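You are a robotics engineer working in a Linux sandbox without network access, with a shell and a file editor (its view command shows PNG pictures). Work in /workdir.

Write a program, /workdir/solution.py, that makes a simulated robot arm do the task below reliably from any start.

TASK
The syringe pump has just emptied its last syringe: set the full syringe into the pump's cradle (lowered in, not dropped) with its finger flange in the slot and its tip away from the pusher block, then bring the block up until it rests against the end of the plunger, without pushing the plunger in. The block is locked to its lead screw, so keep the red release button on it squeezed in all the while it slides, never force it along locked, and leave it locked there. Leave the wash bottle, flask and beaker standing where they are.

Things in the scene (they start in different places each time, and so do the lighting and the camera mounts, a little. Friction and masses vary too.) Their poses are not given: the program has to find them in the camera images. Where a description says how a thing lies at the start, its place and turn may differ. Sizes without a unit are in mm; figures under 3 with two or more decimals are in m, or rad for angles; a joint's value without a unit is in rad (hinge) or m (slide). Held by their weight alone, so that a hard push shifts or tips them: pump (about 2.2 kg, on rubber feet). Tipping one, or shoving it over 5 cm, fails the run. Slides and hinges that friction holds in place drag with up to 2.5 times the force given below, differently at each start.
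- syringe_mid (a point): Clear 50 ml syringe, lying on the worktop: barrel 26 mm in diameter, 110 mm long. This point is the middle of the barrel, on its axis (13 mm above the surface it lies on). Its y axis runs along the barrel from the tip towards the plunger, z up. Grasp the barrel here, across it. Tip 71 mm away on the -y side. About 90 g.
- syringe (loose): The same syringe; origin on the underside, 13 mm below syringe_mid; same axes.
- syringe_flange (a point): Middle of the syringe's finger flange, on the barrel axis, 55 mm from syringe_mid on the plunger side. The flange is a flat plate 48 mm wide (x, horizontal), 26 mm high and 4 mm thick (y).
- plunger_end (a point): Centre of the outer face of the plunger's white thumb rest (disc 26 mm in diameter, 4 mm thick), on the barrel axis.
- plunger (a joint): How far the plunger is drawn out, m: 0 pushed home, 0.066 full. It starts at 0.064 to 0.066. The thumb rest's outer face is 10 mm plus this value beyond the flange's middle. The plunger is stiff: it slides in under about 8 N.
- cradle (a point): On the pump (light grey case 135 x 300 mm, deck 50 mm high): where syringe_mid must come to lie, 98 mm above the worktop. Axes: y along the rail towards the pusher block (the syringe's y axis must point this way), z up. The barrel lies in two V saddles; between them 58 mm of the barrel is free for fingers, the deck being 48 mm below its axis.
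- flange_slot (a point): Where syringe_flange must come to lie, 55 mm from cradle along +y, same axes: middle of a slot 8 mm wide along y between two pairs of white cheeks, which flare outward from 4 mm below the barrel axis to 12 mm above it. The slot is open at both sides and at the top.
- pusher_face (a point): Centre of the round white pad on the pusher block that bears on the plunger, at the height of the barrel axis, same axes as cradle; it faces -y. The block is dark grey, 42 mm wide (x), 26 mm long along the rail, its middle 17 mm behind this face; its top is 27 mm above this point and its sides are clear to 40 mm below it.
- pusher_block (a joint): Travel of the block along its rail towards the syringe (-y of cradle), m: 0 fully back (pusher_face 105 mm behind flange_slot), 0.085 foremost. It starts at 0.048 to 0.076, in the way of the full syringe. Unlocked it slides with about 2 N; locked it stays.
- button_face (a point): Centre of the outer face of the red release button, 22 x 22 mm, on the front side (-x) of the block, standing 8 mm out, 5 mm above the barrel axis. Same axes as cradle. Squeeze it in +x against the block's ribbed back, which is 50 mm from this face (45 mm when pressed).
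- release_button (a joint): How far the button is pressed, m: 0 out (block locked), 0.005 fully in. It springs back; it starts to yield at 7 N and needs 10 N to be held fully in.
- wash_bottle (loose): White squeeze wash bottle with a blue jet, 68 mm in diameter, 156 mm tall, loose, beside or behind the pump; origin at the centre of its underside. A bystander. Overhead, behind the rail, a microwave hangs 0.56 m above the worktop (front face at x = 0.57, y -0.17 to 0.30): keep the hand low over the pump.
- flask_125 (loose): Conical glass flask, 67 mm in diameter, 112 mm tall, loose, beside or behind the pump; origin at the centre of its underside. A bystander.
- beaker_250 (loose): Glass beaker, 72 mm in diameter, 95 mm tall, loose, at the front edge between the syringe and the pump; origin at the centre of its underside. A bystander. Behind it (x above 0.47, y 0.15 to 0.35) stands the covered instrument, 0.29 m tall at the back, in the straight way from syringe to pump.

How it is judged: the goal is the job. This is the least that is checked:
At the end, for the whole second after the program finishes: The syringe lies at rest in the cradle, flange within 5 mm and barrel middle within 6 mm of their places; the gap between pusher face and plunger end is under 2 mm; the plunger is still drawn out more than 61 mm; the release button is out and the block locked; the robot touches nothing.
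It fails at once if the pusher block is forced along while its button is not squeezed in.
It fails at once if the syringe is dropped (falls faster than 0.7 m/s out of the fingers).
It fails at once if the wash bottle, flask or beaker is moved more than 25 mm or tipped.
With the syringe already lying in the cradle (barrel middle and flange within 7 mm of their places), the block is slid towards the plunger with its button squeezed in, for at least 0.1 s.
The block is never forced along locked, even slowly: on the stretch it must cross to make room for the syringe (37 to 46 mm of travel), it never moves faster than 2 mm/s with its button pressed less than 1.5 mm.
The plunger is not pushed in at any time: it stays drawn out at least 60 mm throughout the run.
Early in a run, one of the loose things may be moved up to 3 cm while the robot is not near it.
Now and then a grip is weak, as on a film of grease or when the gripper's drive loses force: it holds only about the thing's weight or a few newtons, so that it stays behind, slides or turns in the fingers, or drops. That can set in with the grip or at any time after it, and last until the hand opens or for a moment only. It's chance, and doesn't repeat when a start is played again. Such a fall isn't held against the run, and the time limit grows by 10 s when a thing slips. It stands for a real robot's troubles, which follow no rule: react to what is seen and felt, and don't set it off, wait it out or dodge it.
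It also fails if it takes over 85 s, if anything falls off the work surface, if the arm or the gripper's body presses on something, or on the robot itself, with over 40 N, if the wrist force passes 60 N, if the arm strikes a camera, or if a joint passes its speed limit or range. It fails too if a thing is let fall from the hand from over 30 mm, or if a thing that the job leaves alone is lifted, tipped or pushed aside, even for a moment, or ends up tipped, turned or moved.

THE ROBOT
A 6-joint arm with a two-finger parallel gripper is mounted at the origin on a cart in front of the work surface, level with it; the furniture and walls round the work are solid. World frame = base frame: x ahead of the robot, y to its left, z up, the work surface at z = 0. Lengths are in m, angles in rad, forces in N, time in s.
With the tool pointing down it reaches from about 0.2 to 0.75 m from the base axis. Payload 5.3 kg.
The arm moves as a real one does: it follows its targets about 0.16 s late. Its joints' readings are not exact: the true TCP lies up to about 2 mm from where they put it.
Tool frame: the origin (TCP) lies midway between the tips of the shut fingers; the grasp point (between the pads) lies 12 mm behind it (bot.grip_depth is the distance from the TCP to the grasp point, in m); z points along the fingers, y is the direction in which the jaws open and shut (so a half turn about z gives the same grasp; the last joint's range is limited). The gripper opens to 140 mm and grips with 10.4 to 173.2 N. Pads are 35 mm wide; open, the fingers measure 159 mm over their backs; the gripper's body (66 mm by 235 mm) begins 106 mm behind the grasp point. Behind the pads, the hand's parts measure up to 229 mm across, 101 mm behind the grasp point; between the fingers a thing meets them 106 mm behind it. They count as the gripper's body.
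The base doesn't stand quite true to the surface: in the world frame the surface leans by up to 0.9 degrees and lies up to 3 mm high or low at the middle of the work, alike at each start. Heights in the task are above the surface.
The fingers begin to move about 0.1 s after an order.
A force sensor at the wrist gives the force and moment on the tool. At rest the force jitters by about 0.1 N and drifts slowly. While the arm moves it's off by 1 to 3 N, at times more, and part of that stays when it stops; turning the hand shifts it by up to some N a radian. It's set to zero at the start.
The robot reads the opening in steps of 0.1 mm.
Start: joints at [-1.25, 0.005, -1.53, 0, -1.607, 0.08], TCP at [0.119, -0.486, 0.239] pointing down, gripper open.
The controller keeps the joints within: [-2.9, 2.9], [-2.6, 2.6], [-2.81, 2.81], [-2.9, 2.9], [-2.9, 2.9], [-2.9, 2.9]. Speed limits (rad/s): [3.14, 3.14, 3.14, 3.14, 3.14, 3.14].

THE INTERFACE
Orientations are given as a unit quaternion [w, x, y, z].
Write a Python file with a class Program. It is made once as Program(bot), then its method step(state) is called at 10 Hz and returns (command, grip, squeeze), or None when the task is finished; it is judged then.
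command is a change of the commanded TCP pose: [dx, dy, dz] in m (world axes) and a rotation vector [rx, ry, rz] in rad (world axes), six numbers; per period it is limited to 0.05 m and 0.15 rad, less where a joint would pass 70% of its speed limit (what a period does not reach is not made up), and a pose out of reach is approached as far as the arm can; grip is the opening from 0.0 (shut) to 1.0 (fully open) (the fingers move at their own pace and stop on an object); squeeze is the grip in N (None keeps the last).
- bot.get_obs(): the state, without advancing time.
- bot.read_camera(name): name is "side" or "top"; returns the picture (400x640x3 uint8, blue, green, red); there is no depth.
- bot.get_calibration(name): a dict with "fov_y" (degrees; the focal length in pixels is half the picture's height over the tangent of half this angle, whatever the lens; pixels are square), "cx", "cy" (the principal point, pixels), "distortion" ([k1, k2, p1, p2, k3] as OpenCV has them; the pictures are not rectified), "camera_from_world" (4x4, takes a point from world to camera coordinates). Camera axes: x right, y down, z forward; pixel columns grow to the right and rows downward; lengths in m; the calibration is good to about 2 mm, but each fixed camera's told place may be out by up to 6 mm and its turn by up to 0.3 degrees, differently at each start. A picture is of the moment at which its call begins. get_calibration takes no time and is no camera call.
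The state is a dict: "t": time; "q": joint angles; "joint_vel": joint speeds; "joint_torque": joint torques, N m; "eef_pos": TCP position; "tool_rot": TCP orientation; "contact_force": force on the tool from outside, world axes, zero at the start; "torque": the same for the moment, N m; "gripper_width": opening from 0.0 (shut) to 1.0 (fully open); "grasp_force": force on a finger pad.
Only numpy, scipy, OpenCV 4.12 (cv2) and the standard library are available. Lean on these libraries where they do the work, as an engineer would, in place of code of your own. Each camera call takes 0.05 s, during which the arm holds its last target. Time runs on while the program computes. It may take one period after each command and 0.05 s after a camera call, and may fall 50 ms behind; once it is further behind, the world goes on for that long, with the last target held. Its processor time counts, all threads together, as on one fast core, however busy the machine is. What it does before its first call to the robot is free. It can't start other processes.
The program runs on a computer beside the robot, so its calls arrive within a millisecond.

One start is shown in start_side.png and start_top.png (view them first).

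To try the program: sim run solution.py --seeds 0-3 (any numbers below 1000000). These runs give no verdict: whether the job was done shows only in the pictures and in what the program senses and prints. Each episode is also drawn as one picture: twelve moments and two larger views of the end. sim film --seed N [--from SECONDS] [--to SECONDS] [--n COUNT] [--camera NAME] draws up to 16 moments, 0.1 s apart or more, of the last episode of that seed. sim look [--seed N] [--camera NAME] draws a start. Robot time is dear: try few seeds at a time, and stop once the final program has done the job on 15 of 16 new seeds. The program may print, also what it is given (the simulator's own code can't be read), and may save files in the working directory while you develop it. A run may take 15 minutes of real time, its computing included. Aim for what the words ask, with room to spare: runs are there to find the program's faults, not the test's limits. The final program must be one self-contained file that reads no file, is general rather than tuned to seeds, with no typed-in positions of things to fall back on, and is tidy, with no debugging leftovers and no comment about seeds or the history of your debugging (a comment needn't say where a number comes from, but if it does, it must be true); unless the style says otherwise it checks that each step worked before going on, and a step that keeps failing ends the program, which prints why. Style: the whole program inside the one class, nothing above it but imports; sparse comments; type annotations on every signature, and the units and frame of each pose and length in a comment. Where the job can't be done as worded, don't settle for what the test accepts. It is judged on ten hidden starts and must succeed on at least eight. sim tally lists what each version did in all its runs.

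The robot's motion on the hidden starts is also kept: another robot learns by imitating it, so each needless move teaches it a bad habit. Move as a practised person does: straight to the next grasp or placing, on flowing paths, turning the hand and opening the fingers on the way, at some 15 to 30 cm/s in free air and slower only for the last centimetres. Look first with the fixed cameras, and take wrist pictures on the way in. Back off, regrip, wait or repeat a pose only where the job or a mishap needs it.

View /workdir/start_side.png

View /workdir/start_top.png

```bash
cd /workdir; ls -la; sim --help; nproc; python3 -c "import sys;print(sys.version)"; pip list 2>/dev/null
```

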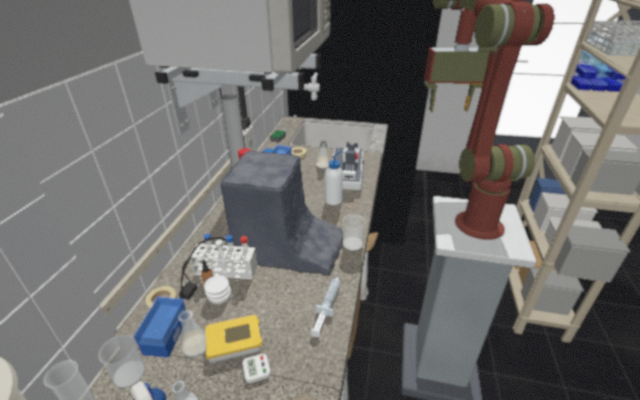

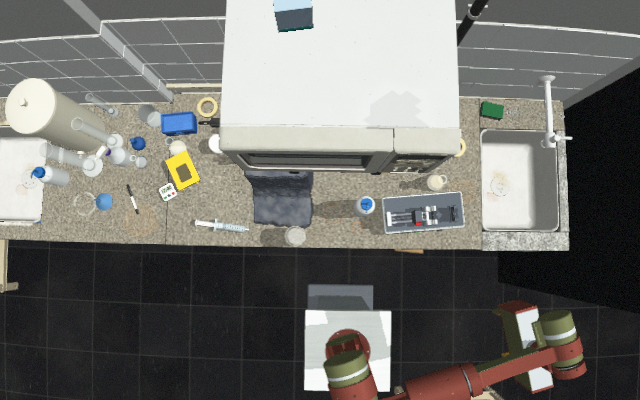

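```text
total 824
drwxr-xr-x  3 agent agent   4096 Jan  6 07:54 .
drwxr-xr-x 23 root  root    4096 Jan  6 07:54 ..
drwxr-xr-x  2 agent agent   4096 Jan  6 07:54 pics
-rw-r--r--  1 agent agent 398916 Jan  1  1970 start_side.png
-rw-r--r--  1 agent agent 428982 Jan  1  1970 start_top.png
usage: sim [-h] {run,look,film,tally} ...

positional arguments:
  {run,look,film,tally}

options:
  -h, --help            show this help message and exit
4
3.13.15 (main, Aug  5 2026, 12:25:43) [GCC 15.3.0]
```

```bash
cd /workdir; for c in run look film tally; do sim $c --help; done; ls pics; python3 -c "import numpy,scipy,cv2;print(numpy.__version__,scipy.__version__,cv2.__version__)"; python3 -c "import matplotlib"; sim tally
```

```bash
cd /workdir; mkdir -p dev; python3 -c "
import cv2
t=cv2.imread('start_top.png');s=cv2.imread('start_side.png');print(t.shape)
cv2.imwrite('dev/a.png',cv2.resize(t[160:260,345:485],None,fx=10,fy=10,interpolation=cv2.INTER_CUBIC))
cv2.imwrite('dev/b.png',cv2.resize(t[190:260,180:320],None,fx=10,fy=10,interpolation=cv2.INTER_CUBIC))
cv2.imwrite('dev/c.png',cv2.resize(s[120:350,280:400],None,fx=6,fy=6,interpolation=cv2.INTER_CUBIC))
"
```

```text
usage: sim run [-h] [--seeds SEEDS] [--film] program

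positional arguments:
  program

options:
  -h, --help     show this help message and exit
  --seeds SEEDS
  --film
usage: sim look [-h] [--seed SEED] [--camera CAMERA]

options:
  -h, --help       show this help message and exit
  --seed SEED
  --camera CAMERA
usage: sim film [-h] [--seed SEED] [--from START] [--to STOP] [--n N]
                [--camera CAMERA]

options:
  -h, --help       show this help message and exit
  --seed SEED
  --from START
  --to STOP
  --n N
  --camera CAMERA
usage: sim tally [-h] [program]

positional arguments:
  program

options:
  -h, --help  show this help message and exit
2.3.5 1.16.1 4.12.0
no runs yet
Traceback (most recent call last):
  File "<string>", line 1, in <module>
    import matplotlib
ModuleNotFoundError: No module named 'matplotlib'
```

```text
(400, 640, 3)
```

View /workdir/dev/a.png

View /workdir/dev/b.png

View /workdir/dev/c.png

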